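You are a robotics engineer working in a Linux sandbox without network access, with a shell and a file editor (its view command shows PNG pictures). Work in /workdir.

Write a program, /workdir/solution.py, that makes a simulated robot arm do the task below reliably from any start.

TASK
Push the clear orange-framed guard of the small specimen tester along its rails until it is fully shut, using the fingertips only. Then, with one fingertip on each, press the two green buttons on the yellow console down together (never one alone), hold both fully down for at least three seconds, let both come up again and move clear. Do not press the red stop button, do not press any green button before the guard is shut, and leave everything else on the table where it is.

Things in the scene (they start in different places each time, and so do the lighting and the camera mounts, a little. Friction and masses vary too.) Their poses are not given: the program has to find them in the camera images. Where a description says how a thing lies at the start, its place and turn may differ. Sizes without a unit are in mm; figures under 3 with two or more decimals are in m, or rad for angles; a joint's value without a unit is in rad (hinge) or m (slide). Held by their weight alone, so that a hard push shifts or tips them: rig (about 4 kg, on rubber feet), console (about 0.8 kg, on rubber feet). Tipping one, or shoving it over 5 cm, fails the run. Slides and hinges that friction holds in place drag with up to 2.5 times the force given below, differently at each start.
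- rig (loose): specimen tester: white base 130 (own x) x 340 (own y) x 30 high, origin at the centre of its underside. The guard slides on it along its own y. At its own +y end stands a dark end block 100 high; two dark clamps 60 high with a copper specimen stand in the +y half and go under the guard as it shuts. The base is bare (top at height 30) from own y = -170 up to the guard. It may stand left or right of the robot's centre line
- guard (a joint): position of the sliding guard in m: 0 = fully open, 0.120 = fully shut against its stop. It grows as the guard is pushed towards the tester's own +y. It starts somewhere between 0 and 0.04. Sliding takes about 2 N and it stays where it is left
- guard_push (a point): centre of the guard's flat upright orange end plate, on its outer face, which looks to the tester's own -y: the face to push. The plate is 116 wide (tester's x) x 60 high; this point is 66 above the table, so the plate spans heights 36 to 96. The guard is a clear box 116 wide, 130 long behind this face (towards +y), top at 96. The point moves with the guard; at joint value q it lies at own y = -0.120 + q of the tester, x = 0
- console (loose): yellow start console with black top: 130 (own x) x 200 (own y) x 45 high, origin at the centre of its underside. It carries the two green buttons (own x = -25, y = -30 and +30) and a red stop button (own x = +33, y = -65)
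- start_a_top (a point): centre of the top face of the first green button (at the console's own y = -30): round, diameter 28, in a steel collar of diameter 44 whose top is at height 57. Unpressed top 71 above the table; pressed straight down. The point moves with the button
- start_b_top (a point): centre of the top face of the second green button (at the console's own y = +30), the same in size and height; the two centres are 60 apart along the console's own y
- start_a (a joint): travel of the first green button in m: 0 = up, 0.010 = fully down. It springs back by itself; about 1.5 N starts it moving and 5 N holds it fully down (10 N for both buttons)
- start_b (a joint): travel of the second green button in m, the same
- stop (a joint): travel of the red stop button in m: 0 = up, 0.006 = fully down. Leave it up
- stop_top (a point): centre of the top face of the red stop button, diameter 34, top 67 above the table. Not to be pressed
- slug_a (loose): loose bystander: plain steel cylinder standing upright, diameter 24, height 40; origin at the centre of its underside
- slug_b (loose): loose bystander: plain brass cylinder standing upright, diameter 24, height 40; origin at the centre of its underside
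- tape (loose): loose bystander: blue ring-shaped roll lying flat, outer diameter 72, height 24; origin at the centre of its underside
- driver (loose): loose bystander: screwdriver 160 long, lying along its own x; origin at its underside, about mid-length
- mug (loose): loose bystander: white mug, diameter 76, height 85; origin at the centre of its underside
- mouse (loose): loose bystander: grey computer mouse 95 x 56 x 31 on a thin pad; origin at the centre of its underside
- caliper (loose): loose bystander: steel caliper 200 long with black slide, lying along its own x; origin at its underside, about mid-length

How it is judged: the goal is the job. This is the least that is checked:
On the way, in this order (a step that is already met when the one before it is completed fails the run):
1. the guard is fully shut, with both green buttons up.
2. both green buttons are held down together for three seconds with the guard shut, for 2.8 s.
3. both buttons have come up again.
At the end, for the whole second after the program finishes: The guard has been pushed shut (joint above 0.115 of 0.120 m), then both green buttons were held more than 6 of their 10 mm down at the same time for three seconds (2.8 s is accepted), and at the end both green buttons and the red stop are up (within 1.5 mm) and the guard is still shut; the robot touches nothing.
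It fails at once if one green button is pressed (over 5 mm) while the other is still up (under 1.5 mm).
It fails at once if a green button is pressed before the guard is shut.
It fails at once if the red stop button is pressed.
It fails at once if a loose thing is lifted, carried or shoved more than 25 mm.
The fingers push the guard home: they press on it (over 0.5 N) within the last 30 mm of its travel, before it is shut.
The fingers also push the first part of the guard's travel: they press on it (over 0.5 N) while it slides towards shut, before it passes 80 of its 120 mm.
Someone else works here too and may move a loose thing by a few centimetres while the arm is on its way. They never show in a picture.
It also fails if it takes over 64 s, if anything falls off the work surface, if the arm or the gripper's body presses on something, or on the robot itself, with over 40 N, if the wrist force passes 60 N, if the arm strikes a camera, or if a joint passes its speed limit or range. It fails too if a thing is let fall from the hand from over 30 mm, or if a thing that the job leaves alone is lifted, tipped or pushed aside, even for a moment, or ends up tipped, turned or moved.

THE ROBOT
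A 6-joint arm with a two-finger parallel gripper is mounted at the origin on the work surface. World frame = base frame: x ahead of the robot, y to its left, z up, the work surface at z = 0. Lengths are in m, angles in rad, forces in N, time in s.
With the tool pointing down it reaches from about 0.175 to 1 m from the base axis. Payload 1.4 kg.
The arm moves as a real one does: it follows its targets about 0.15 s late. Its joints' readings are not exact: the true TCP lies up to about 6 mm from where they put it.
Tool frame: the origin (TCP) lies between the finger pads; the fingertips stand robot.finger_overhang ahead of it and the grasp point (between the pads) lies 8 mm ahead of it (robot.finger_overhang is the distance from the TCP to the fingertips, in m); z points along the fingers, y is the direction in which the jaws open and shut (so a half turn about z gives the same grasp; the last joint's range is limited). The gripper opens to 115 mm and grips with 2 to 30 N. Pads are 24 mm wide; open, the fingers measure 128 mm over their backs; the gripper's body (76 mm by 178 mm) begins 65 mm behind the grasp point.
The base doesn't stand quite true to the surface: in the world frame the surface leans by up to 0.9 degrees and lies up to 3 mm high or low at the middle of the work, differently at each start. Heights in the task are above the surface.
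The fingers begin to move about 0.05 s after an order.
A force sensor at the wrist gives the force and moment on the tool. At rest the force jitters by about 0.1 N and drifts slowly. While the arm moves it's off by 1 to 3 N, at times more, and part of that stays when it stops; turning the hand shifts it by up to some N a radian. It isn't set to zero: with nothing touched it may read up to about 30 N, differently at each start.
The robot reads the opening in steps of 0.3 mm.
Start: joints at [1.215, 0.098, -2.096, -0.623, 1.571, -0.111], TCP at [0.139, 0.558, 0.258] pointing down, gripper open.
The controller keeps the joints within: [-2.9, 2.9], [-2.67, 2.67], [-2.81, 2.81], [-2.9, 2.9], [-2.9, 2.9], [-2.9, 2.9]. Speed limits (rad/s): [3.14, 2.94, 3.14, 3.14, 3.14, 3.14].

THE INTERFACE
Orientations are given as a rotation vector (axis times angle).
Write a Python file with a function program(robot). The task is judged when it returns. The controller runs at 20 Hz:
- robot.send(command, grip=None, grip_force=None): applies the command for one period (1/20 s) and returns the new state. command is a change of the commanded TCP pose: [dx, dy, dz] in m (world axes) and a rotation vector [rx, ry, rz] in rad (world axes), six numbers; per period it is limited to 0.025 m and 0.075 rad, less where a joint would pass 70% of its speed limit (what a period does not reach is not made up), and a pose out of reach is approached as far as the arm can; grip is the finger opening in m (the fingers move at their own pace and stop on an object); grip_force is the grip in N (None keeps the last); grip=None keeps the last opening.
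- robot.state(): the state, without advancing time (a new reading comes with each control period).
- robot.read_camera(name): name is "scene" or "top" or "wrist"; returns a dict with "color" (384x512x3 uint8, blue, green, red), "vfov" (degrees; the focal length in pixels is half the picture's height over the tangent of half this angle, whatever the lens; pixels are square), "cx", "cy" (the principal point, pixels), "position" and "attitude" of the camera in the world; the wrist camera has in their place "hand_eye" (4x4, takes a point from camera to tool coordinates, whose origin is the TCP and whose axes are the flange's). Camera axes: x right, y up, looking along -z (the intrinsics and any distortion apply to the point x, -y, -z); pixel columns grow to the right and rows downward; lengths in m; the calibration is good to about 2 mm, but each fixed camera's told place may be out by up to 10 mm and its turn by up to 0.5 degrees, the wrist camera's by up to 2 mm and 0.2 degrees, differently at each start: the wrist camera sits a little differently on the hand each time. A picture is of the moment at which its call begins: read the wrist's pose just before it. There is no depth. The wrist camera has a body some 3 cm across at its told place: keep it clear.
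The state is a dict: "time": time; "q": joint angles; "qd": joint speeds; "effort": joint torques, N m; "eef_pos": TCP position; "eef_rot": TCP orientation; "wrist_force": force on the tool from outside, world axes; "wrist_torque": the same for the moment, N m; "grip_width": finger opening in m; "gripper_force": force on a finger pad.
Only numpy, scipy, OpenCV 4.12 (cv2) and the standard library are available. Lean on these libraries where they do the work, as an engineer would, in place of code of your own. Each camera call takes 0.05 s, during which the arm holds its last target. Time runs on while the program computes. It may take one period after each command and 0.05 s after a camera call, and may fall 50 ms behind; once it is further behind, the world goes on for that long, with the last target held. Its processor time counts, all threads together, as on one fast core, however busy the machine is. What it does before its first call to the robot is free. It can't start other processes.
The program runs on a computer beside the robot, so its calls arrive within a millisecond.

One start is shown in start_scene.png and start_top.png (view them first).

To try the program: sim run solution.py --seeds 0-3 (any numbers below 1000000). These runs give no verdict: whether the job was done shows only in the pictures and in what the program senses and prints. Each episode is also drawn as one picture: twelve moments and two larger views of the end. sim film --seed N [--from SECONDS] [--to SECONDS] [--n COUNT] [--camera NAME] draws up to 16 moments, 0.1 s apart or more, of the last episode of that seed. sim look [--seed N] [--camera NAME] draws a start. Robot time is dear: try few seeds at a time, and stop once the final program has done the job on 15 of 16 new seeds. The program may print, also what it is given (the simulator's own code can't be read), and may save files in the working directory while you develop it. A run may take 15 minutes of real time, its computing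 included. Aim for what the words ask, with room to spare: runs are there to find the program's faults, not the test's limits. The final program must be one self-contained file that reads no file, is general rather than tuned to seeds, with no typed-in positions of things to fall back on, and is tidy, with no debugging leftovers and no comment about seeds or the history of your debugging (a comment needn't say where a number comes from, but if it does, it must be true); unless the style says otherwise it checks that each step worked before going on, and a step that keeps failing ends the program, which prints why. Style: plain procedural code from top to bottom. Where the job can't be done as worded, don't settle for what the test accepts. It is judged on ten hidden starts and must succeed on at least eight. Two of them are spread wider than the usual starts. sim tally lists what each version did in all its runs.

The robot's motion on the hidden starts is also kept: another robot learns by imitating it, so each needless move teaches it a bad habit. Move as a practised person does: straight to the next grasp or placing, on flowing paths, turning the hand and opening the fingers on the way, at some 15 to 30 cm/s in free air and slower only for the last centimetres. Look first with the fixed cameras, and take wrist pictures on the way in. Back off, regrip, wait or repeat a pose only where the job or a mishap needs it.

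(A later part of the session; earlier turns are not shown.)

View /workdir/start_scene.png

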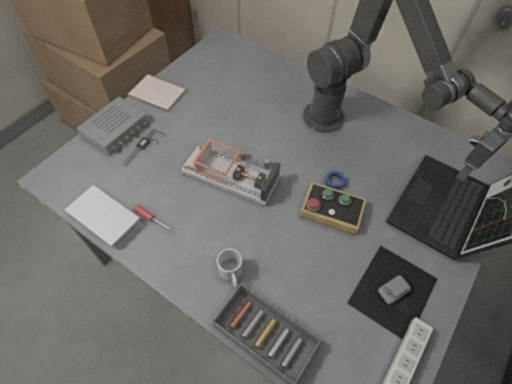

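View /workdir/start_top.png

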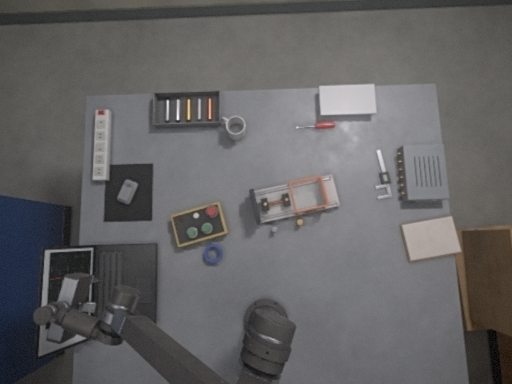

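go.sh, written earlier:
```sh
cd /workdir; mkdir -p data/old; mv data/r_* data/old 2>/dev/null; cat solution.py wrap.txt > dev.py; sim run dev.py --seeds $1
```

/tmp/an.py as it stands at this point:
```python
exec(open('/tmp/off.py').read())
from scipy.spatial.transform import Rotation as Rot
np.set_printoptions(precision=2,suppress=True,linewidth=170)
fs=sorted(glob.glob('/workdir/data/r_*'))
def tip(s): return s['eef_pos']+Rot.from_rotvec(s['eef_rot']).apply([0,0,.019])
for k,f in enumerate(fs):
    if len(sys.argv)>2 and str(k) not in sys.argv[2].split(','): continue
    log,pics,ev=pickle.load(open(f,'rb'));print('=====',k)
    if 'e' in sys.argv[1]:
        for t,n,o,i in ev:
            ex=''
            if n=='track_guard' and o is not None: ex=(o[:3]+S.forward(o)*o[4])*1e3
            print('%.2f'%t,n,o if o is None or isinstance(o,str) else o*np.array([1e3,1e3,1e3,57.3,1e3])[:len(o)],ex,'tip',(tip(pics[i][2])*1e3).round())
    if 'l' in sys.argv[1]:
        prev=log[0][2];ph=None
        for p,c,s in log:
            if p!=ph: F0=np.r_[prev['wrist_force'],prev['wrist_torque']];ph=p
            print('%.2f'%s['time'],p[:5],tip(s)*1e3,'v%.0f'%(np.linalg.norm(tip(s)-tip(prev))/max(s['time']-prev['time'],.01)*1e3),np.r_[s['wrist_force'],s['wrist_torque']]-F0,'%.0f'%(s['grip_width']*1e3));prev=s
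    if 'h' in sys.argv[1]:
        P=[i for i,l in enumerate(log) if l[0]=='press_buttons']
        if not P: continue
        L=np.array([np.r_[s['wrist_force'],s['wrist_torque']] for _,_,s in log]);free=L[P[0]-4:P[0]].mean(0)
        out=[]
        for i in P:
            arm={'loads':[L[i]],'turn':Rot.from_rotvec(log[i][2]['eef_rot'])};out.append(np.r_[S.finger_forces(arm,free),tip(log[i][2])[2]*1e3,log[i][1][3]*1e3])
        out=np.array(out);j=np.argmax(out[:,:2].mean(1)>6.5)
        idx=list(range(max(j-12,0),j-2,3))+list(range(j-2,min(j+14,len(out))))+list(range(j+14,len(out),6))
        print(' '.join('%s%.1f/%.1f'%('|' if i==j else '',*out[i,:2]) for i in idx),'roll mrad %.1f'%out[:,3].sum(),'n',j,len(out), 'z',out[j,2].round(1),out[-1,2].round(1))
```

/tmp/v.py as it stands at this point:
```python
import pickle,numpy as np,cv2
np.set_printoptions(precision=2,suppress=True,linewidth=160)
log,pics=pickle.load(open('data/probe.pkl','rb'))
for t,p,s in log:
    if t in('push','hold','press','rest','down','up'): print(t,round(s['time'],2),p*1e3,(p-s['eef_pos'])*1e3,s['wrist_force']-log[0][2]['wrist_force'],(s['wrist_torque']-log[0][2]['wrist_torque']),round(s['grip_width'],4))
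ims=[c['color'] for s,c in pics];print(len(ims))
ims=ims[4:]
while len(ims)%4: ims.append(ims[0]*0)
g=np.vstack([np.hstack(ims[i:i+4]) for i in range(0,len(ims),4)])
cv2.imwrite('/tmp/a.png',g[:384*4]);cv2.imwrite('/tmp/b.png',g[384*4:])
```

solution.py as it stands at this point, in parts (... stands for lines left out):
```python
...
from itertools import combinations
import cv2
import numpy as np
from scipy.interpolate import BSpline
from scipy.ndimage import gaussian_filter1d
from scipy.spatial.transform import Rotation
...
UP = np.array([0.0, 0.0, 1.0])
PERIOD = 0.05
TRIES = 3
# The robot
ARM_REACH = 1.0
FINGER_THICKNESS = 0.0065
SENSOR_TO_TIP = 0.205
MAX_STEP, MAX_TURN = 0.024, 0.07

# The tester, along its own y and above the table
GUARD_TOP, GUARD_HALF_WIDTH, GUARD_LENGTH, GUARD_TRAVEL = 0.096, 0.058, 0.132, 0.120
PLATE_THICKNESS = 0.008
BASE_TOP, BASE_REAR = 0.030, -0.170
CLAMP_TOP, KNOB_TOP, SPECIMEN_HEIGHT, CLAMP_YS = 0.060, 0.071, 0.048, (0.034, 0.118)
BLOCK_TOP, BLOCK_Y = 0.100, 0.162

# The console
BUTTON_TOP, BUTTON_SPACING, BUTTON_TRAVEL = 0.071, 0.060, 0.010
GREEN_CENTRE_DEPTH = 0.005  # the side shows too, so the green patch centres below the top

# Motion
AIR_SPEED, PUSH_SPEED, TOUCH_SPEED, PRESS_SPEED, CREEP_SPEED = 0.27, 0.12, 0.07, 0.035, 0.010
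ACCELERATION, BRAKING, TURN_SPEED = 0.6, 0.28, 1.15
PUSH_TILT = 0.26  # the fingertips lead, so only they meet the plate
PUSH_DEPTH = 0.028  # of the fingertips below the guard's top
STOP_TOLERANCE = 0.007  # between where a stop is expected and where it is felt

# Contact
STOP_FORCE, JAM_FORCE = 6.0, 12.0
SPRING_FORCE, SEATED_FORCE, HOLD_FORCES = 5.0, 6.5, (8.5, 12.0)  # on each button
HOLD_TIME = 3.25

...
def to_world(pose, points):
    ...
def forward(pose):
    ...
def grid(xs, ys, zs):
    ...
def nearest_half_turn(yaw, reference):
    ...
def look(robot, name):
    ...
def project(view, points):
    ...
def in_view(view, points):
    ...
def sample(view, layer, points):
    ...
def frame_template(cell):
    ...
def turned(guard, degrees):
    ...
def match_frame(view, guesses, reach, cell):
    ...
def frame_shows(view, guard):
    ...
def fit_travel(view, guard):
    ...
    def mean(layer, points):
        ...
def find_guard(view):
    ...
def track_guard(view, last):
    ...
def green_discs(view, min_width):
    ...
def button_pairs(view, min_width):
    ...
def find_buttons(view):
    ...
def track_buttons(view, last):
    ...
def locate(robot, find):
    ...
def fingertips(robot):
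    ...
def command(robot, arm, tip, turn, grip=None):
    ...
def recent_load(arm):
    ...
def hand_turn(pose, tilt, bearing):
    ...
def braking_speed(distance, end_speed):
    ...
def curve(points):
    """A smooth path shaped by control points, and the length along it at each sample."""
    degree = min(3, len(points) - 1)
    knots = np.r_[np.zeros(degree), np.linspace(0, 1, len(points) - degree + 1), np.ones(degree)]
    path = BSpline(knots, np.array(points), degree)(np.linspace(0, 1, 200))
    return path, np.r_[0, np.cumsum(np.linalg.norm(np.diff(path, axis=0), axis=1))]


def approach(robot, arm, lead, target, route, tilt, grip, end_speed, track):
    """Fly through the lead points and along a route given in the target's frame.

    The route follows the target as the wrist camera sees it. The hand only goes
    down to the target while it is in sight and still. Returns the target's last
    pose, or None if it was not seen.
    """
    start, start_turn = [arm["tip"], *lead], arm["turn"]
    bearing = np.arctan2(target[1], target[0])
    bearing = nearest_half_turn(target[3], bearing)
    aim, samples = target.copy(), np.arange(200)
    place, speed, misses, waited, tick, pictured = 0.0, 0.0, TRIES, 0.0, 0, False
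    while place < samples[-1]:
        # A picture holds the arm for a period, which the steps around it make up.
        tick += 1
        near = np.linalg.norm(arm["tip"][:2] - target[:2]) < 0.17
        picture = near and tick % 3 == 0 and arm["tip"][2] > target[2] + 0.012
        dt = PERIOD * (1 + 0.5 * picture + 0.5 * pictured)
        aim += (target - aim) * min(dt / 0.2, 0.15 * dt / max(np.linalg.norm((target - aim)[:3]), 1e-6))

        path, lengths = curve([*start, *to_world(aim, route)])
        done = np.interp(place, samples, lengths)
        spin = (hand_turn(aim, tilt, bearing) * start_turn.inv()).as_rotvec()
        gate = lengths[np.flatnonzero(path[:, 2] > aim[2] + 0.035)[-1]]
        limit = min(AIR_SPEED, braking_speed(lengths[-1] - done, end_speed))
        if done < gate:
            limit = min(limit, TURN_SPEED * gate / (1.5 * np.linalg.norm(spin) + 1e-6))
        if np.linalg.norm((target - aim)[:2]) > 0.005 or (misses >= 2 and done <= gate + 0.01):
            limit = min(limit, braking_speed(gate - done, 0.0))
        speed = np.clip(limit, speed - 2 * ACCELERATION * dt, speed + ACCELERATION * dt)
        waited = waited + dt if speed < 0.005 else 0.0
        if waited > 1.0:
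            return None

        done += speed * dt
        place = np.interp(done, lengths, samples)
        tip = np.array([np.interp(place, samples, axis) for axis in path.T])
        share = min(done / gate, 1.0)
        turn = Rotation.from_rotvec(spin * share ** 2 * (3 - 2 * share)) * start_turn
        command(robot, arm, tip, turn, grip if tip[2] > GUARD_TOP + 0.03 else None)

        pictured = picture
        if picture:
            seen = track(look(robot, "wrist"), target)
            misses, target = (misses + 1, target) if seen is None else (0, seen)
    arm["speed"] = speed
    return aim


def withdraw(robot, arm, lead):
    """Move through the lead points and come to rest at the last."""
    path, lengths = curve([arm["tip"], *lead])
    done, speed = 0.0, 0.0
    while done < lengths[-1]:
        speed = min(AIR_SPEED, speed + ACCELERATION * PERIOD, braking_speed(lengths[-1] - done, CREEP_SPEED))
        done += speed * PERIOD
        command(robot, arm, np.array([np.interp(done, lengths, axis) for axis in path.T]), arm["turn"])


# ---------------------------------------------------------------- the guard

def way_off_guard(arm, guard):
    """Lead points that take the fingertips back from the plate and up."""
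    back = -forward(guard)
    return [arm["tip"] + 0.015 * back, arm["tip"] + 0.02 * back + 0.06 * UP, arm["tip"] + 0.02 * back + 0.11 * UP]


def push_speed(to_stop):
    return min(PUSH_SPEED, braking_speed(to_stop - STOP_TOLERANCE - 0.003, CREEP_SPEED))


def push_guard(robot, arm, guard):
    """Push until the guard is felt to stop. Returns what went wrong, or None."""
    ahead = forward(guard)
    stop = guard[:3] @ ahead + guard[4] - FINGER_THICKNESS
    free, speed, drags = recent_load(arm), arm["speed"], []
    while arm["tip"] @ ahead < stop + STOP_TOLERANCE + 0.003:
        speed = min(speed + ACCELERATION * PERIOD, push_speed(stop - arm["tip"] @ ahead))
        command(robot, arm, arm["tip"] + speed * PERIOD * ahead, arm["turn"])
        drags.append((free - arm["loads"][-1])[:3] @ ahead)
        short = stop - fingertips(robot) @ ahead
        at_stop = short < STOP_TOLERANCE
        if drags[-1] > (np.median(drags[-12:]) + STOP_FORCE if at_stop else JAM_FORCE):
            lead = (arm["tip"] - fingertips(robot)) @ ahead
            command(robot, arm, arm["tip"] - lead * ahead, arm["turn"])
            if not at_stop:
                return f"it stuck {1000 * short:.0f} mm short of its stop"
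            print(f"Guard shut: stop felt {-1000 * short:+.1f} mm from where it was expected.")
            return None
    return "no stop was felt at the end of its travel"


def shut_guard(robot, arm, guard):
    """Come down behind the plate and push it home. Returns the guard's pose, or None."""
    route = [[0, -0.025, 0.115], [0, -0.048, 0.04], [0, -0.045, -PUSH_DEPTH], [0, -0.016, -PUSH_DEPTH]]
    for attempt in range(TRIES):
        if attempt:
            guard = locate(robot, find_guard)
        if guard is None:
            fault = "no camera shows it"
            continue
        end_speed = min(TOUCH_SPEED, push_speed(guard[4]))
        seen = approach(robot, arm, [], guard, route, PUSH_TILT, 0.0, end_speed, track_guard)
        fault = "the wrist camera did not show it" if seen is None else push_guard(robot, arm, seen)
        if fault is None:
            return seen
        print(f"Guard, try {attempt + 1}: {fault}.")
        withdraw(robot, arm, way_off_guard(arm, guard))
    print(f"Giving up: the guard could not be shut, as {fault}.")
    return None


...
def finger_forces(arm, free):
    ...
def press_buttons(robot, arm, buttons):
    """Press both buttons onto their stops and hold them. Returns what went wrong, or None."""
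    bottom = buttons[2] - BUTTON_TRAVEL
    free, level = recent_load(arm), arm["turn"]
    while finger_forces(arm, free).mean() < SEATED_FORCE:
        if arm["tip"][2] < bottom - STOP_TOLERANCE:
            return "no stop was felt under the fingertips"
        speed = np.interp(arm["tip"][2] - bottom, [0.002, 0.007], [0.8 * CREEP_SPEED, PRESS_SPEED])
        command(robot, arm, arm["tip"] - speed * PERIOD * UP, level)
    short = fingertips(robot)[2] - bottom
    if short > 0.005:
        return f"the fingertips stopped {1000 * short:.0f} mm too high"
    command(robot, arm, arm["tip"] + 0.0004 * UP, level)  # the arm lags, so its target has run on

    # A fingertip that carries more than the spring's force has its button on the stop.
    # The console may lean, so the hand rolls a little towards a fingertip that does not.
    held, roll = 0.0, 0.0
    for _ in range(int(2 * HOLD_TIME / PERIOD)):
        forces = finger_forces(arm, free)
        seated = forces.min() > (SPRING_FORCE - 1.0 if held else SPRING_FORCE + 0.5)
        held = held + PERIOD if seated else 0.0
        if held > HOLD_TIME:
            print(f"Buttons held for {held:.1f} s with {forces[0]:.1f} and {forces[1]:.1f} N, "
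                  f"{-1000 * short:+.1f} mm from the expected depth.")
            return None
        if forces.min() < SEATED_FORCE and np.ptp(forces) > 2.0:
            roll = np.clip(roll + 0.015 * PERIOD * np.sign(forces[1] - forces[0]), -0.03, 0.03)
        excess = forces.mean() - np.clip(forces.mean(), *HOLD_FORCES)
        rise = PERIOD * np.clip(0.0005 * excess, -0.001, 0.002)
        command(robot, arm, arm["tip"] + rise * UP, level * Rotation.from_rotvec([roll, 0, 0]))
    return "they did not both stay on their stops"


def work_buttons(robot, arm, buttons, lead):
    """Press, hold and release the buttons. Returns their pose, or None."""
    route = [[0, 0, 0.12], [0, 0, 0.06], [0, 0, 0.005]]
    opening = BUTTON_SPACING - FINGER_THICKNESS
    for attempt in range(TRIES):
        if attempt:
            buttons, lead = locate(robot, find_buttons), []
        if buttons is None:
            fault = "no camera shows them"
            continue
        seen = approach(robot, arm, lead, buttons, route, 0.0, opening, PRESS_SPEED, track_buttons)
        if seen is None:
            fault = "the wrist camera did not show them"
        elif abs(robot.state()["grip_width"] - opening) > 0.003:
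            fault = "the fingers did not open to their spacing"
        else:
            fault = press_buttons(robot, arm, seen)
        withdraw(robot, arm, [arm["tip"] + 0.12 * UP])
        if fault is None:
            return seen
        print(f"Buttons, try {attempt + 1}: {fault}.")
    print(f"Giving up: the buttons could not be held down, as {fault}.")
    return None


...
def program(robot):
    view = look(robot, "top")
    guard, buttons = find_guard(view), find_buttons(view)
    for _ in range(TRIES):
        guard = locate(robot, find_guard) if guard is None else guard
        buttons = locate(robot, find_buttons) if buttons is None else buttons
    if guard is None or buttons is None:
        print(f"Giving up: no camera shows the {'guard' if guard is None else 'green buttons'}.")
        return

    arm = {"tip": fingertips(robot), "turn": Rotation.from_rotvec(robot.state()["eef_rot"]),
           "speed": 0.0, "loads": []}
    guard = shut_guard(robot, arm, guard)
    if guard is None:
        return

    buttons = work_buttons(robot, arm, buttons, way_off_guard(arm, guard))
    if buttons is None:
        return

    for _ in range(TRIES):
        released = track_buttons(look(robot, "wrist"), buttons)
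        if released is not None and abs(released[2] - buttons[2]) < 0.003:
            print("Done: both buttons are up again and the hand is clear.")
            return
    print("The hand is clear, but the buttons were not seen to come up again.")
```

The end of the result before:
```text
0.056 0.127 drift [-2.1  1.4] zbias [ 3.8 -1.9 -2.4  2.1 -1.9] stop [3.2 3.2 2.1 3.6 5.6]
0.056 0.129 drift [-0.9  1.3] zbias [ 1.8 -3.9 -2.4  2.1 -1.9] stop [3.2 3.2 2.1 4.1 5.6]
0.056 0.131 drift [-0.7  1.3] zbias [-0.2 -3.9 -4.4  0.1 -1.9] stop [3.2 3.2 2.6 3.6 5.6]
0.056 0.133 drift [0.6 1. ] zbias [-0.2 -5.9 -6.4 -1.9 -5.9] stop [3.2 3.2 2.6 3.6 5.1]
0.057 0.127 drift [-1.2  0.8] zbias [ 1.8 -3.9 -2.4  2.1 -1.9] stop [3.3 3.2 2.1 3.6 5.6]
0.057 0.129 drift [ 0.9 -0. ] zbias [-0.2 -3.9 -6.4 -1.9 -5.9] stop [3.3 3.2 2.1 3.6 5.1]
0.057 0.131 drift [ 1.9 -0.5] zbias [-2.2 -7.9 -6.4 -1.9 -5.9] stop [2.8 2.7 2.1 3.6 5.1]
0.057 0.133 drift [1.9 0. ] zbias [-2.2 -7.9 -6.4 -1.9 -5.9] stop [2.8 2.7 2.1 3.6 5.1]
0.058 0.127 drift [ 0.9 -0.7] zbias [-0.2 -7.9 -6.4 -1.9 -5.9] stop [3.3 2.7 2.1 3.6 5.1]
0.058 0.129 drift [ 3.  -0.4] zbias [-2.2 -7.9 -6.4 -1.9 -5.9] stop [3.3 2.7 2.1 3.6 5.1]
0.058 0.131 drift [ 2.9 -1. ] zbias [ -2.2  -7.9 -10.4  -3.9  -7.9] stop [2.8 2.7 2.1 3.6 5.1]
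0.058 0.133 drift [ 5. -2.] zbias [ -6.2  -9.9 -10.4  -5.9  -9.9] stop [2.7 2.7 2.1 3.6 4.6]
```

```bash
cd /workdir; python3 - <<'E'
s=open('solution.py').read()
s=s.replace("""GUARD_TOP, GUARD_HALF_WIDTH, GUARD_LENGTH, GUARD_TRAVEL = 0.096, 0.058, 0.132, 0.120
PLATE_THICKNESS = 0.008""","""GUARD_TOP, GUARD_LENGTH, GUARD_TRAVEL, PLATE_THICKNESS = 0.096, 0.130, 0.120, 0.008
GUARD_HALF_WIDTH = 0.056  # to the middle of a side bar""")
s=s.replace("guard[4] - FINGER_THICKNESS","guard[4] - PUSH_STANDOFF")
s=s.replace("STOP_TOLERANCE = 0.007","PUSH_STANDOFF = 0.003  # of the pushing fingertips' midpoint from the plate as the camera places it\nSTOP_TOLERANCE = 0.007")
s=s.replace("to_stop - STOP_TOLERANCE - 0.003","to_stop - STOP_TOLERANCE")
open('solution.py','w').write(s)
E
cat > /tmp/df.py <<'E'
exec(open('/tmp/off.py').read())
np.set_printoptions(precision=1,suppress=True)
T=[]
for k,f in enumerate(sorted(glob.glob('/workdir/data/r_*'))):
    log,pics,ev=pickle.load(open(f,'rb'))
    a,b=pics[0][3],pics[-2][3];va,vb=view(None,a),view(None,b)
    g0,g1=S.find_guard(va),S.find_guard(vb)
    A=[o for t,n,o,i in ev if n=='approach'];b0=ev[1][2]
    o=lambda g:g[:3]+S.forward(g)*g[4]
    print(k,'end left',None if g1 is None else round(g1[4]*1e3),'rig moved',None if g1 is None else (o(g1)-o(g0))[:2]*1e3,'wrist-top rig',(o(A[0])-o(g0))[:2]*1e3,round(np.degrees(A[0][3]-g0[3]),1),'btn',(A[-1]-b0)[:2]*1e3,round(np.degrees(A[-1][3]-b0[3]),1),'after',(ev[-1][2]-A[-1])[:3]*1e3)
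    x,y=[cv2.cvtColor(c['color'],6) for c in(a,b)]
    T.append(cv2.resize(np.dstack([x,y,y])[80:270,80:450],None,fx=1.8,fy=1.8,interpolation=cv2.INTER_CUBIC))
while len(T)%3: T.append(T[0]*0)
cv2.imwrite('/tmp/b.png',np.vstack([np.hstack(T[i:i+3]) for i in range(0,len(T),3)]))
E
python3 /tmp/df.py; bash go.sh 5-12 | grep -v drawn; python3 /tmp/an.py h;python3 /tmp/df.py
```

View /tmp/b.png

```text
0 end left -1 rig moved [-2.2  0.2] wrist-top rig [5.6 0.3] 0.0 btn [13.1 -3.7] 1.1 after [ 0.7 -0.5  0.5]
1 end left -1 rig moved [2.1 0. ] wrist-top rig [ 12.1 -22.6] 0.0 btn [ 10.1 -12.3] 0.5 after [ 0.7  0.2 -1.1]
2 end left -4 rig moved [-1.  -0.6] wrist-top rig [-8.5 -4.2] 2.0 btn [-7.8 -0.9] 0.7 after [ 0.7 -0.3  1.1]
3 end left -1 rig moved [1.9 2.7] wrist-top rig [ 3.5 -0.2] 2.0 btn [3.5 8.1] -1.9 after [0.5 0.1 0.9]
seed 5: ran (17.85 s)
  peaks (forces smoothed over 0.04 s; joint_speed as a share of its limit): {'wrist_N': 26.5, 'joint_speed': 0.25}
  printed:
    Guard shut: stop felt +0.2 mm from where it was expected.
    Buttons held for 3.3 s with 9.2 and 7.7 N, +0.0 mm from the expected depth.
    Done: both buttons are up again and the hand is clear.
seed 6: ran (15.4 s)
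  peaks (forces smoothed over 0.04 s; joint_speed as a share of its limit): {'wrist_N': 26.8, 'joint_speed': 0.24}
  printed:
    Guard shut: stop felt +0.7 mm from where it was expected.
    Buttons held for 3.3 s with 11.2 and 8.2 N, +3.0 mm from the expected depth.
    Done: both buttons are up again and the hand is clear.
seed 7: ran (16.3 s)
  peaks (forces smoothed over 0.04 s; joint_speed as a share of its limit): {'wrist_N': 31.2, 'joint_speed': 0.3}
  printed:
    Guard shut: stop felt -0.5 mm from where it was expected.
    Buttons held for 3.3 s with 7.8 and 14.9 N, -0.1 mm from the expected depth.
    Done: both buttons are up again and the hand is clear.
seed 8: ran (15.5 s)
  peaks (forces smoothed over 0.04 s; joint_speed as a share of its limit): {'wrist_N': 20.39, 'joint_speed': 0.24}
  printed:
    Guard shut: stop felt +1.2 mm from where it was expected.
    Buttons held for 3.3 s with 7.4 and 9.5 N, +0.8 mm from the expected depth.
    Done: both buttons are up again and the hand is clear.
seed 9: ran (16.3 s)
  peaks (forces smoothed over 0.04 s; joint_speed as a share of its limit): {'wrist_N': 21.83, 'joint_speed': 0.27}
  printed:
    Guard shut: stop felt +2.2 mm from where it was expected.
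    Buttons held for 3.3 s with 11.5 and 8.4 N, +0.8 mm from the expected depth.
    Done: both buttons are up again and the hand is clear.
seed 10: ran (14.8 s)
  peaks (forces smoothed over 0.04 s; joint_speed as a share of its limit): {'wrist_N': 20.34, 'joint_speed': 0.28}
  printed:
    Guard shut: stop felt -1.1 mm from where it was expected.
    Buttons held for 3.3 s with 9.4 and 9.5 N, -0.2 mm from the expected depth.
    Done: both buttons are up again and the hand is clear.
seed 11: ran (14.55 s)
  peaks (forces smoothed over 0.04 s; joint_speed as a share of its limit): {'wrist_N': 23.84, 'joint_speed': 0.24}
  printed:
    Guard shut: stop felt +1.5 mm from where it was expected.
    Buttons held for 3.3 s with 10.9 and 10.0 N, -1.1 mm from the expected depth.
    Done: both buttons are up again and the hand is clear.
seed 12: ran (17.1 s)
  peaks (forces smoothed over 0.04 s; joint_speed as a share of its limit): {'wrist_N': 24.94, 'joint_speed': 0.31}
  printed:
    Guard shut: stop felt +2.6 mm from where it was expected.
    Buttons held for 3.3 s with 12.7 and 10.3 N, +1.8 mm from the expected depth.
    Done: both buttons are up again and the hand is clear.
8 run
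===== 0
5.9/1.4 5.5/2.5 5.1/3.7 6.1/3.3 5.1/4.6 6.4/3.6 |12.6/3.3 16.8/4.4 17.0/5.9 16.2/6.5 16.3/6.3 16.8/5.5 16.8/5.2 14.9/6.5 14.6/6.2 13.7/6.8 13.0/7.2 12.0/7.7 11.5/8.1 11.2/8.2 11.0/8.5 11.5/8.0 11.0/8.4 10.9/8.4 11.0/8.2 11.8/7.6 11.7/7.6 11.6/7.7 11.1/8.3 roll mrad -5.1 n 28 96 z 66.6 66.6
===== 1
1.8/4.2 3.6/4.2 3.6/4.8 3.5/6.0 5.0/4.5 4.3/5.3 |4.9/11.9 4.3/19.5 4.1/23.8 4.9/22.9 4.0/23.9 4.7/23.0 3.3/24.3 3.7/23.8 4.6/23.1 5.0/22.7 5.4/20.8 6.8/18.3 7.1/16.7 7.3/15.7 7.8/14.8 7.9/14.9 8.0/14.7 7.8/15.0 8.0/14.7 7.9/14.9 7.5/15.2 7.9/14.8 7.4/15.3 8.1/14.8 7.7/15.1 roll mrad 6.8 n 20 96 z 66.7 66.5
===== 2
3.5/2.9 4.6/2.7 5.4/2.7 4.9/4.0 6.0/3.2 5.5/5.2 |4.7/13.2 3.8/17.6 4.6/18.5 4.5/18.3 4.1/18.4 4.7/17.3 4.0/17.4 4.2/16.7 4.1/16.3 4.7/15.1 3.9/15.2 4.6/13.5 4.7/13.0 4.1/13.4 3.9/13.9 4.4/12.2 5.8/10.5 9.1/7.6 9.4/7.6 9.9/7.1 9.9/7.1 9.5/7.5 9.4/7.6 9.3/7.7 9.6/7.6 9.6/7.3 9.4/7.5 roll mrad 19.3 n 23 115 z 66.9 66.5
===== 3
3.6/3.3 4.1/3.4 3.9/4.7 4.3/5.0 4.8/4.8 6.2/3.7 |10.8/3.8 12.4/3.4 13.8/4.1 14.1/4.0 13.4/3.0 12.0/3.0 10.7/3.8 10.9/3.6 10.9/3.8 10.9/4.3 10.2/5.8 9.4/6.7 7.9/8.6 7.5/9.4 7.4/9.4 7.0/9.8 7.1/9.8 7.4/9.4 7.1/9.8 7.3/9.4 7.3/9.5 7.1/9.9 7.5/9.3 7.1/9.7 7.1/9.7 roll mrad -6.7 n 23 99 z 65.0 64.9
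===== 4
4.9/0.3 6.9/1.4 6.7/2.0 7.9/1.7 7.9/1.7 8.3/1.8 |11.0/3.9 9.6/7.8 10.6/9.3 9.2/9.7 9.2/9.9 8.9/10.2 9.2/9.7 8.7/10.3 9.4/9.5 9.1/10.0 9.4/9.5 9.0/9.9 9.4/9.4 9.3/9.5 8.9/10.0 8.9/10.1 9.2/9.8 9.0/10.0 9.8/9.1 9.0/10.0 9.4/9.5 9.0/9.9 9.7/9.3 roll mrad 0.0 n 19 86 z 65.4 65.4
===== 5
3.2/3.9 4.1/3.9 4.8/3.9 4.7/4.7 5.6/4.2 5.7/4.3 |12.8/5.3 12.7/5.9 12.6/7.8 12.5/7.7 12.5/7.7 11.9/8.0 11.6/8.5 12.0/7.9 11.4/8.7 11.3/8.7 12.1/7.9 11.5/8.4 11.5/8.4 10.9/9.0 11.8/8.0 11.5/8.5 11.7/8.1 11.7/8.1 12.1/7.8 11.6/8.4 11.6/8.4 11.7/8.2 11.7/8.2 roll mrad -0.7 n 23 90 z 63.6 63.6
===== 6
3.1/3.8 3.9/3.6 4.7/3.5 3.8/5.1 4.4/4.9 5.1/5.0 |10.0/9.6 12.0/8.9 13.0/10.5 13.0/10.0 13.4/9.6 12.8/10.4 12.7/10.2 12.9/10.0 12.9/10.1 13.1/9.8 13.1/9.9 12.9/10.0 12.5/10.3 12.8/10.3 12.3/10.7 13.1/9.8 12.5/10.4 12.6/10.4 12.9/10.1 13.2/9.8 12.7/10.3 13.0/9.9 12.9/10.1 roll mrad 0.0 n 25 92 z 64.0 63.9
===== 7
3.4/2.5 3.4/4.2 4.4/4.0 4.6/4.7 4.9/4.7 4.6/5.1 |9.4/8.3 10.9/10.4 11.6/9.4 11.2/9.7 11.6/9.2 11.7/9.1 11.0/9.9 11.2/9.7 11.5/9.3 10.9/10.1 11.4/9.7 11.2/9.7 11.8/9.1 11.4/9.5 10.9/9.9 11.3/9.7 11.4/9.4 11.2/9.8 11.4/9.6 11.0/10.0 11.4/9.5 11.9/9.1 11.2/9.7 roll mrad 0.0 n 20 87 z 63.1 63.0
0 end left 1 rig moved [-1.1  0.4] wrist-top rig [ 4.7 -0. ] -1.0 btn [3.  2.2] 0.2 after [ 0.4 -0.2  0.6]
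1 end left 1 rig moved [1.2 2. ] wrist-top rig [ 4.7 -3.6] 1.5 btn [6.4 3.2] 1.1 after [ 0.1 -0.   0.4]
2 end left 1 rig moved [-0.1  2.1] wrist-top rig [12.7 -5.6] 1.5 btn [3.5 1.3] 0.7 after [0.6 0.  0.7]
3 end left -3 rig moved [1.5 1.7] wrist-top rig [2.3 4.1] 0.5 btn [1.4 4.8] 0.2 after [ 0.9 -0.1  1.4]
4 end left -1 rig moved [0.9 1.8] wrist-top rig [ 3.6 -0.6] 1.9 btn [ 4.6 -3.6] 1.0 after [ 0.7 -0.8 -0.1]
5 end left -1 rig moved [2.  2.6] wrist-top rig [ -4.9 -10.6] 1.5 btn [-6.5 -3.7] -1.4 after [1.2 0.  1.7]
6 end left 0 rig moved [-2.7  0.5] wrist-top rig [  6.8 -18.1] 1.5 btn [ 2.2 -7. ] -0.5 after [0.6 0.6 0.2]
7 end left None rig moved None wrist-top rig [14.1 -0. ] -0.0 btn [11.8 -2.5] -0.7 after [0.6 0.1 1.9]
```

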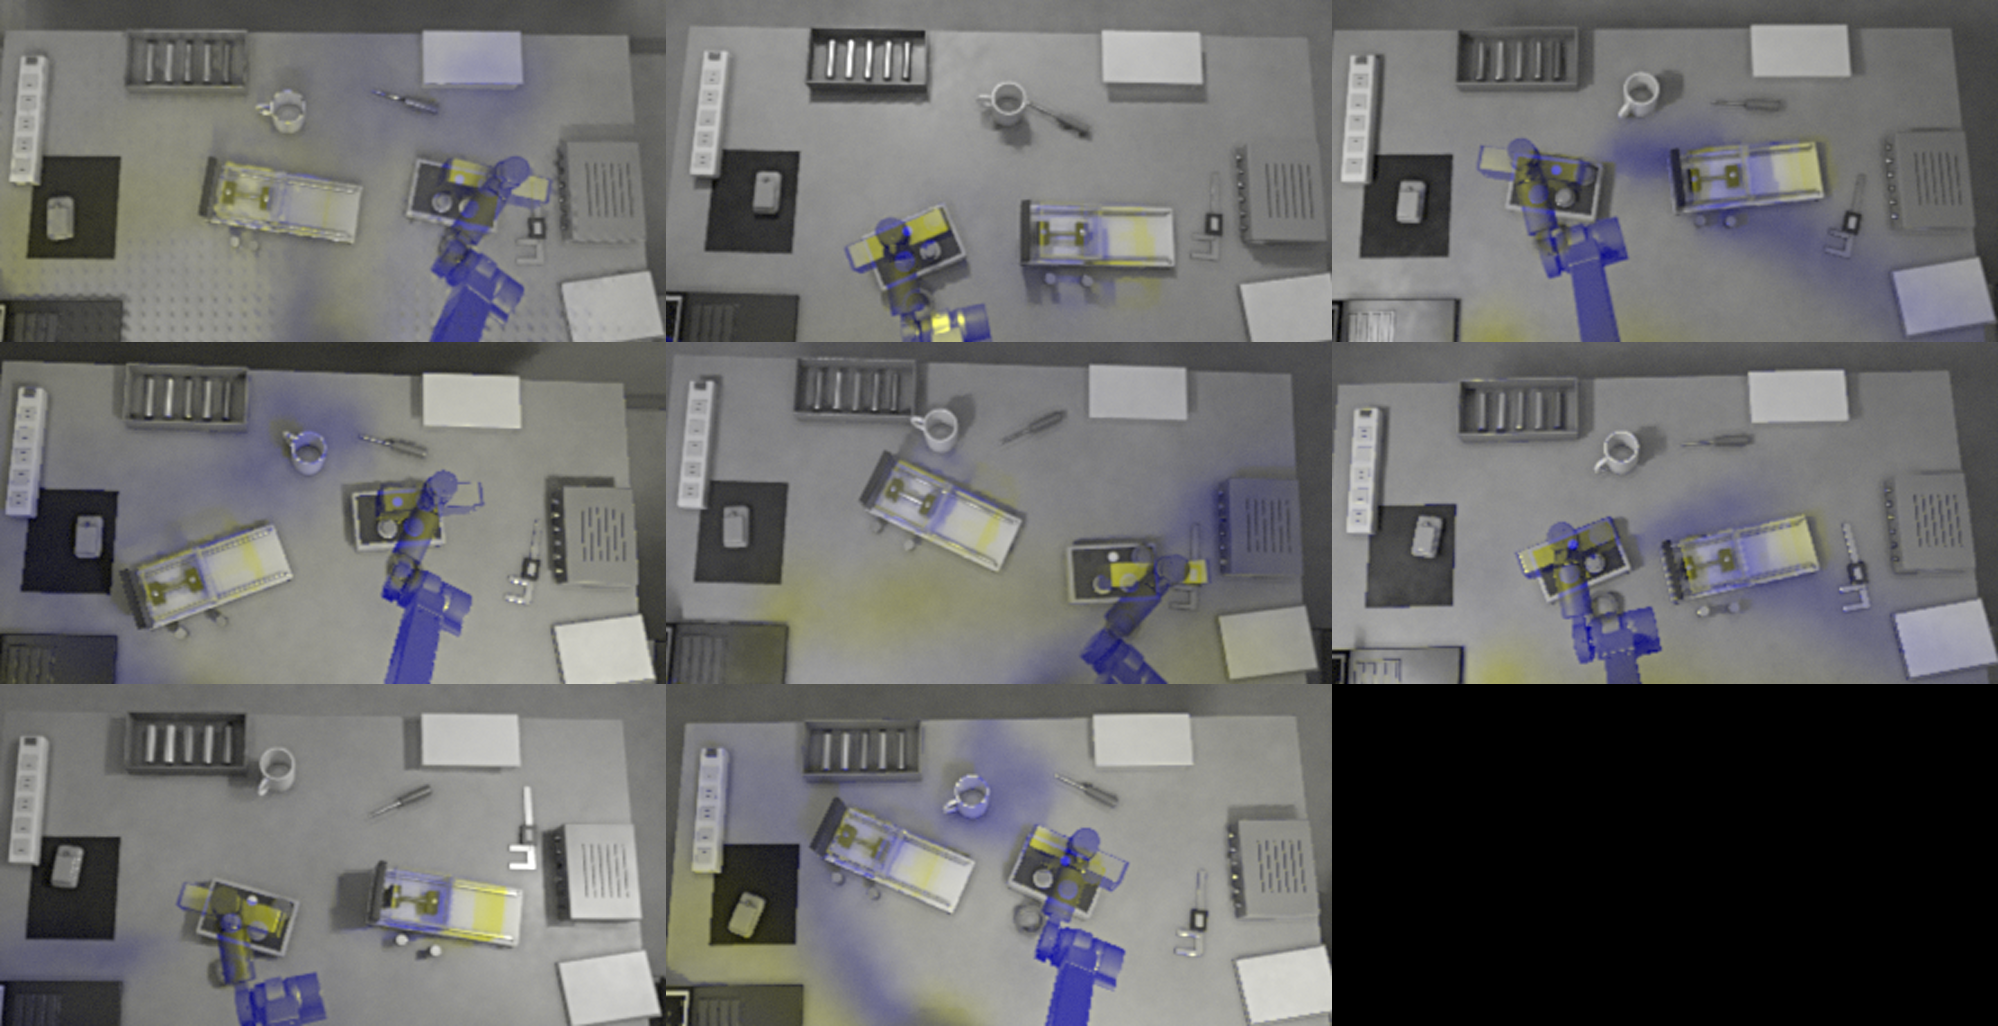

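```bash
cd /workdir; python3 - <<'E'
s=open('solution.py').read()
a=s.index('def approach');b=s.index('def withdraw')
s=s[:a]+'''def approach(robot, arm, lead, target, route, tilt, grip, end_speed, track):
    """Fly through the lead points and along a route given in the target's frame.

    The route follows the target as the wrist camera sees it. The hand passes the
    gate, just above the target, only while the target is in sight and still.
    Returns the target's latest pose and what went wrong, or None.
    """
    start, start_turn = [arm["tip"], *lead], arm["turn"]
    outwards = nearest_half_turn(target[3], np.arctan2(target[1], target[0]))
    aim = target.copy()
    progress, speed, waited = 0.0, 0.0, 0.0
    sighted, misses, since_picture = False, 0, 1
    while progress < 1:
        # A picture holds the arm for a period, which the steps on either side make up.
        near = np.linalg.norm(arm["tip"][:2] - target[:2]) < 0.17
        height = arm["tip"][2] - target[2]
        picture = near and height > 0.008 and since_picture >= (2 if height > 0.06 else 1)
        dt = PERIOD * (1 + 0.5 * picture + 0.5 * (since_picture == 0))

        # The aim glides after the target, so that the path bends and never jumps.
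        gap = np.linalg.norm((target - aim)[:3])
        aim += (target - aim) * dt * min(6.0, PUSH_SPEED / max(gap, 1e-6))
        path, lengths = curve([*start, *to_world(aim, route)])
        done = np.interp(progress, PATH_STEPS, lengths)
        gate = lengths[np.flatnonzero(path[:, 2] > aim[2] + GATE_HEIGHT)[-1]]
        spin = (hand_turn(aim, tilt, outwards) * start_turn.inv()).as_rotvec()

        limit = min(AIR_SPEED, braking_speed(lengths[-1] - done, end_speed))
        if done < gate:
            limit = min(limit, TURN_SPEED * gate / (1.5 * np.linalg.norm(spin) + 1e-6))
        if gap > 0.008 or not sighted or (misses >= 2 and height > GATE_HEIGHT - 0.01):
            limit = min(limit, braking_speed(gate - done, 0.0))
        speed = np.clip(limit, speed - 2 * ACCELERATION * dt, speed + ACCELERATION * dt)
        waited = waited + dt if speed < 0.005 else 0.0
        if waited > 1.5:
            return aim, "the wrist camera had no steady view"

        done += speed * dt
        progress = np.interp(done, lengths, PATH_STEPS)
        tip = np.array([np.interp(done, lengths, axis) for axis in path.T])
        share = min(done / gate, 1.0)
        turn = Rotation.from_rotvec(spin * share ** 2 * (3 - 2 * share)) * start_turn
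        command(robot, arm, tip, turn, grip if tip[2] > GUARD_TOP + 0.03 else None)
        if done > gate and np.linalg.norm((arm["loads"][-1] - recent_load(arm))[:3]) > JAM_FORCE:
            return aim, "the hand met something on its way down"

        since_picture = 0 if picture else since_picture + 1
        if picture:
            seen = track(look(robot, "wrist"), target)
            misses = misses + 1 if seen is None else 0
            if seen is not None:
                sighted, target = True, seen
    arm["speed"] = speed
    return aim, None


'''+s[b:]
s=s.replace("degree)(np.linspace(0, 1, 200))","degree)(PATH_STEPS)").replace("TRIES = 3\n","TRIES = 3\nPATH_STEPS = np.linspace(0, 1, 200)\n")
s=s.replace("PUSH_TILT =","GATE_HEIGHT = 0.035  # of the fingertips above a target, where they may wait for a sight of it\nPUSH_TILT =")
s=s.replace('''        seen = approach(robot, arm, [], guard, route, PUSH_TILT, 0.0, end_speed, track_guard)
        fault = "the wrist camera did not show it" if seen is None else push_guard(robot, arm, seen)
        if fault is None:
            return seen
''','''        guard, fault = approach(robot, arm, [], guard, route, PUSH_TILT, 0.0, end_speed, track_guard)
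        fault = fault or push_guard(robot, arm, guard)
        if fault is None:
            return guard
''')
s=s.replace('''        seen = approach(robot, arm, lead, buttons, route, 0.0, opening, PRESS_SPEED, track_buttons)
        if seen is None:
            fault = "the wrist camera did not show them"
        elif abs(robot.state()["grip_width"] - opening) > 0.003:
            fault = "the fingers did not open to their spacing"
        else:
            fault = press_buttons(robot, arm, seen)
        withdraw(robot, arm, [arm["tip"] + 0.12 * UP])
        if fault is None:
            return seen
''','''        buttons, fault = approach(robot, arm, lead, buttons, route, 0.0, opening, PRESS_SPEED, track_buttons)
        if abs(robot.state()["grip_width"] - opening) > 0.003:
            fault = "the fingers did not open to their spacing"
        fault = fault or press_buttons(robot, arm, buttons)
        withdraw(robot, arm, [np.r_[arm["tip"][:2], buttons[2] + 0.11]])
        if fault is None:
            return buttons
''')
s=s.replace("arm[\"tip\"][2] < bottom - STOP_TOLERANCE:","arm[\"tip\"][2] < bottom - STOP_TOLERANCE - 0.002:")
s=s.replace("abs(released[2] - buttons[2]) < 0.003","released[2] > buttons[2] - 0.003")
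s=s.replace('''    back = -forward(guard)
    return [arm["tip"] + 0.015 * back, arm["tip"] + 0.02 * back + 0.06 * UP, arm["tip"] + 0.02 * back + 0.11 * UP]''','''    clear = arm["tip"] - 0.02 * forward(guard)
    top = np.r_[clear[:2], guard[2] + 0.085]
    return [arm["tip"] - 0.015 * forward(guard), (clear + top) / 2, top]''')
open('solution.py','w').write(s)
w=open('wrap.txt').read()
w=w.replace("r.ev.append((robot.state()['time'], name, None if out is None else out if isinstance(out,str) else np.array(out), len(r.pics)-1))","o=out[0] if isinstance(out,tuple) else out; r.ev.append((robot.state()['time'], name, None if o is None else o if isinstance(o,str) else np.array(o), len(r.pics)-1))")
open('wrap.txt','w').write(w)
E
cat > jump.txt <<'E'

_inner = program
class _Jump:
    """Cameras report the scene displaced until the hand is within a trigger distance of the real thing."""
    def __init__(s, r):
        s.r=r; s.finger_overhang=r.finger_overhang
        v=look(r,'top'); s.things=[find_guard(v)[:3], find_buttons(v)[:3]]
        s.rng=np.random.default_rng(int(abs(s.things[0][0])*1e6)); s.k=-1; s.next()
    def next(s):
        s.k+=1; a=s.rng.uniform(0,6.28); s.d=0.04*np.array([np.cos(a),np.sin(a),0]); s.yaw=s.rng.uniform(-.15,.15); s.trig=s.rng.choice([.075,.1,.15]); s.on=True
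    def state(s): return s.r.state()
    def send(s,c,**k):
        st=s.r.send(c,**k)
        if s.on and np.linalg.norm(st['eef_pos']-.019*UP-s.things[s.k]-s.d)<s.trig:
            s.on=False; print('jump',s.k,round(st['time'],2),(-s.d*1e3).round(),round(-s.yaw*57.3),s.trig)
        if s.k==0 and (k.get('grip') or 0)>.04: s.next()
        return st
    def read_camera(s,n):
        st=s.r.state(); c=dict(s.r.read_camera(n))
        if s.on:
            Z=Rotation.from_euler('z',s.yaw); p=s.things[s.k]; D=np.eye(4); D[:3,:3]=Z.as_matrix(); D[:3,3]=p+s.d-Z.apply(p)
            if n=='wrist':
                T=np.eye(4); T[:3,:3]=Rotation.from_rotvec(st['eef_rot']).as_matrix(); T[:3,3]=st['eef_pos']
                c['hand_eye']=np.linalg.inv(T)@D@T@c['hand_eye']
            else: c['position']=c['position']+s.d
        return c
def program(robot): _inner(_Jump(robot))
E
cat > /tmp/cl.py <<'E'
exec(open('/tmp/off.py').read())
from scipy.spatial.transform import Rotation as Rot
for k,f in enumerate(sorted(glob.glob('/workdir/data/r_*'))):
    log,pics,ev=pickle.load(open(f,'rb'))
    g=[o for t,n,o,i in ev if n=='approach'][0];tp=[t for t,n,o,i in ev if n=='push_guard'][-1]
    u=S.forward(g);a=np.cross(u,S.UP);m=[9,9];vs=[];prev=None
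    for ph,c,s in log:
        R=Rot.from_rotvec(s['eef_rot']);w=s['grip_width']/2+.0065
        P=s['eef_pos']+R.apply(S.grid([-.012,.012],[-w,w],[.019]))-g[:3];after=s['time']>tp
        if ph!='approach' or (after and s['time']<tp+.35): continue
        y0=g[4] if after else 0
        q=np.c_[abs(P@a)-.065,np.maximum(y0-P@u,P@u-g[4]-.17),P[:,2]-.004]
        d=np.linalg.norm(np.maximum(q,0),axis=1).min()
        if after or P[:,2].min()>-.01: m[after]=min(m[after],d)
    print(k,'clearance in/out mm',np.round(np.array(m)*1e3), 'max gap in time',np.diff([l[2]['time'] for l in log]).max().round(2))
E
python3 /tmp/cl.py
mv data/r_* data/old; cat solution.py wrap.txt jump.txt > dev.py; sim run dev.py --seeds 13-18 | grep -v drawn; python3 /tmp/cl.py
```

```text
0 clearance in/out mm [34.  6.] max gap in time 0.1
1 clearance in/out mm [35.  5.] max gap in time 0.1
2 clearance in/out mm [35.  4.] max gap in time 0.1
3 clearance in/out mm [36.  5.] max gap in time 0.1
4 clearance in/out mm [36.  8.] max gap in time 0.1
5 clearance in/out mm [35.  2.] max gap in time 0.1
6 clearance in/out mm [33.  2.] max gap in time 0.1
7 clearance in/out mm [35.  6.] max gap in time 0.1
seed 13: ran (17.65 s)
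  peaks (forces smoothed over 0.04 s; joint_speed as a share of its limit): {'wrist_N': 21.69, 'joint_speed': 0.26}
  printed:
    jump 0 3.75 [-36. -17.  -0.] -3 0.1
    Guard shut: stop felt +1.4 mm from where it was expected.
    jump 1 9.4 [40. -3. -0.] -6 0.1
    Buttons held for 3.3 s with 9.7 and 7.2 N, +0.4 mm from the expected depth.
    Done: both buttons are up again and the hand is clear.
seed 14: ran (19.27 s, 0.07 s of it while the program computed)
  peaks (forces smoothed over 0.04 s; joint_speed as a share of its limit): {'wrist_N': 19.42, 'joint_speed': 0.27}
  printed:
    jump 0 2.33 [-40.  -2.  -0.] -6 0.15
    Guard shut: stop felt +0.5 mm from where it was expected.
    jump 1 7.83 [-40.   2.  -0.] 3 0.1
    Buttons, try 1: the wrist camera had no steady view.
    Buttons held for 3.3 s with 7.1 and 10.8 N, -0.2 mm from the expected depth.
    Done: both buttons are up again and the hand is clear.
seed 15: ran (15.71 s, 0.06 s of it while the program computed)
  peaks (forces smoothed over 0.04 s; joint_speed as a share of its limit): {'wrist_N': 25.9, 'joint_speed': 0.26}
  printed:
    jump 0 2.11 [ 25. -31.  -0.] -5 0.15
    Guard shut: stop felt -1.2 mm from where it was expected.
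    jump 1 7.56 [ 4. 40. -0.] 5 0.075
    Buttons held for 3.3 s with 9.0 and 13.3 N, -0.7 mm from the expected depth.
    Done: both buttons are up again and the hand is clear.
seed 16: ran (17.37 s, 0.07 s of it while the program computed)
  peaks (forces smoothed over 0.04 s; joint_speed as a share of its limit): {'wrist_N': 20.99, 'joint_speed': 0.35}
  printed:
    jump 0 3.98 [35. 19. -0.] -4 0.1
    Guard shut: stop felt +3.6 mm from where it was expected.
    jump 1 9.78 [-36.  17.  -0.] -8 0.1
    Buttons held for 3.3 s with 9.3 and 7.8 N, +1.1 mm from the expected depth.
    Done: both buttons are up again and the hand is clear.
seed 17: ran (15.4 s)
  peaks (forces smoothed over 0.04 s; joint_speed as a share of its limit): {'wrist_N': 30.92, 'joint_speed': 0.27}
  printed:
    jump 0 2.4 [-28.  29.  -0.] -4 0.15
    Guard shut: stop felt +0.0 mm from where it was expected.
    jump 1 7.55 [ 38. -12.  -0.] -2 0.1
    Buttons held for 3.3 s with 7.4 and 16.7 N, +1.2 mm from the expected depth.
    Done: both buttons are up again and the hand is clear.
seed 18: stopped at 19.51 s: the arm or the gripper's body pressed on something with over 40 N (gripper body/arm wrist3 on laptop_c1) (19.51 s)
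  peaks (forces smoothed over 0.04 s; joint_speed as a share of its limit): {'wrist_N': 47.58, 'joint_speed': 0.29}
  printed:
    jump 0 4.4 [-14.  37.  -0.] 6 0.075
    Guard, try 1: no stop was felt at the end of its travel.
    Guard shut: stop felt +0.1 mm from where it was expected.
    jump 1 13.35 [-35. -19.  -0.] -3 0.075
    Buttons, try 1: no stop was felt under the fingertips.
6 run
0 clearance in/out mm [36.  2.] max gap in time 0.1
1 clearance in/out mm [34.  5.] max gap in time 0.1
2 clearance in/out mm [35.  7.] max gap in time 0.15
3 clearance in/out mm [35.  9.] max gap in time 0.1
4 clearance in/out mm [33.  6.] max gap in time 0.1
```

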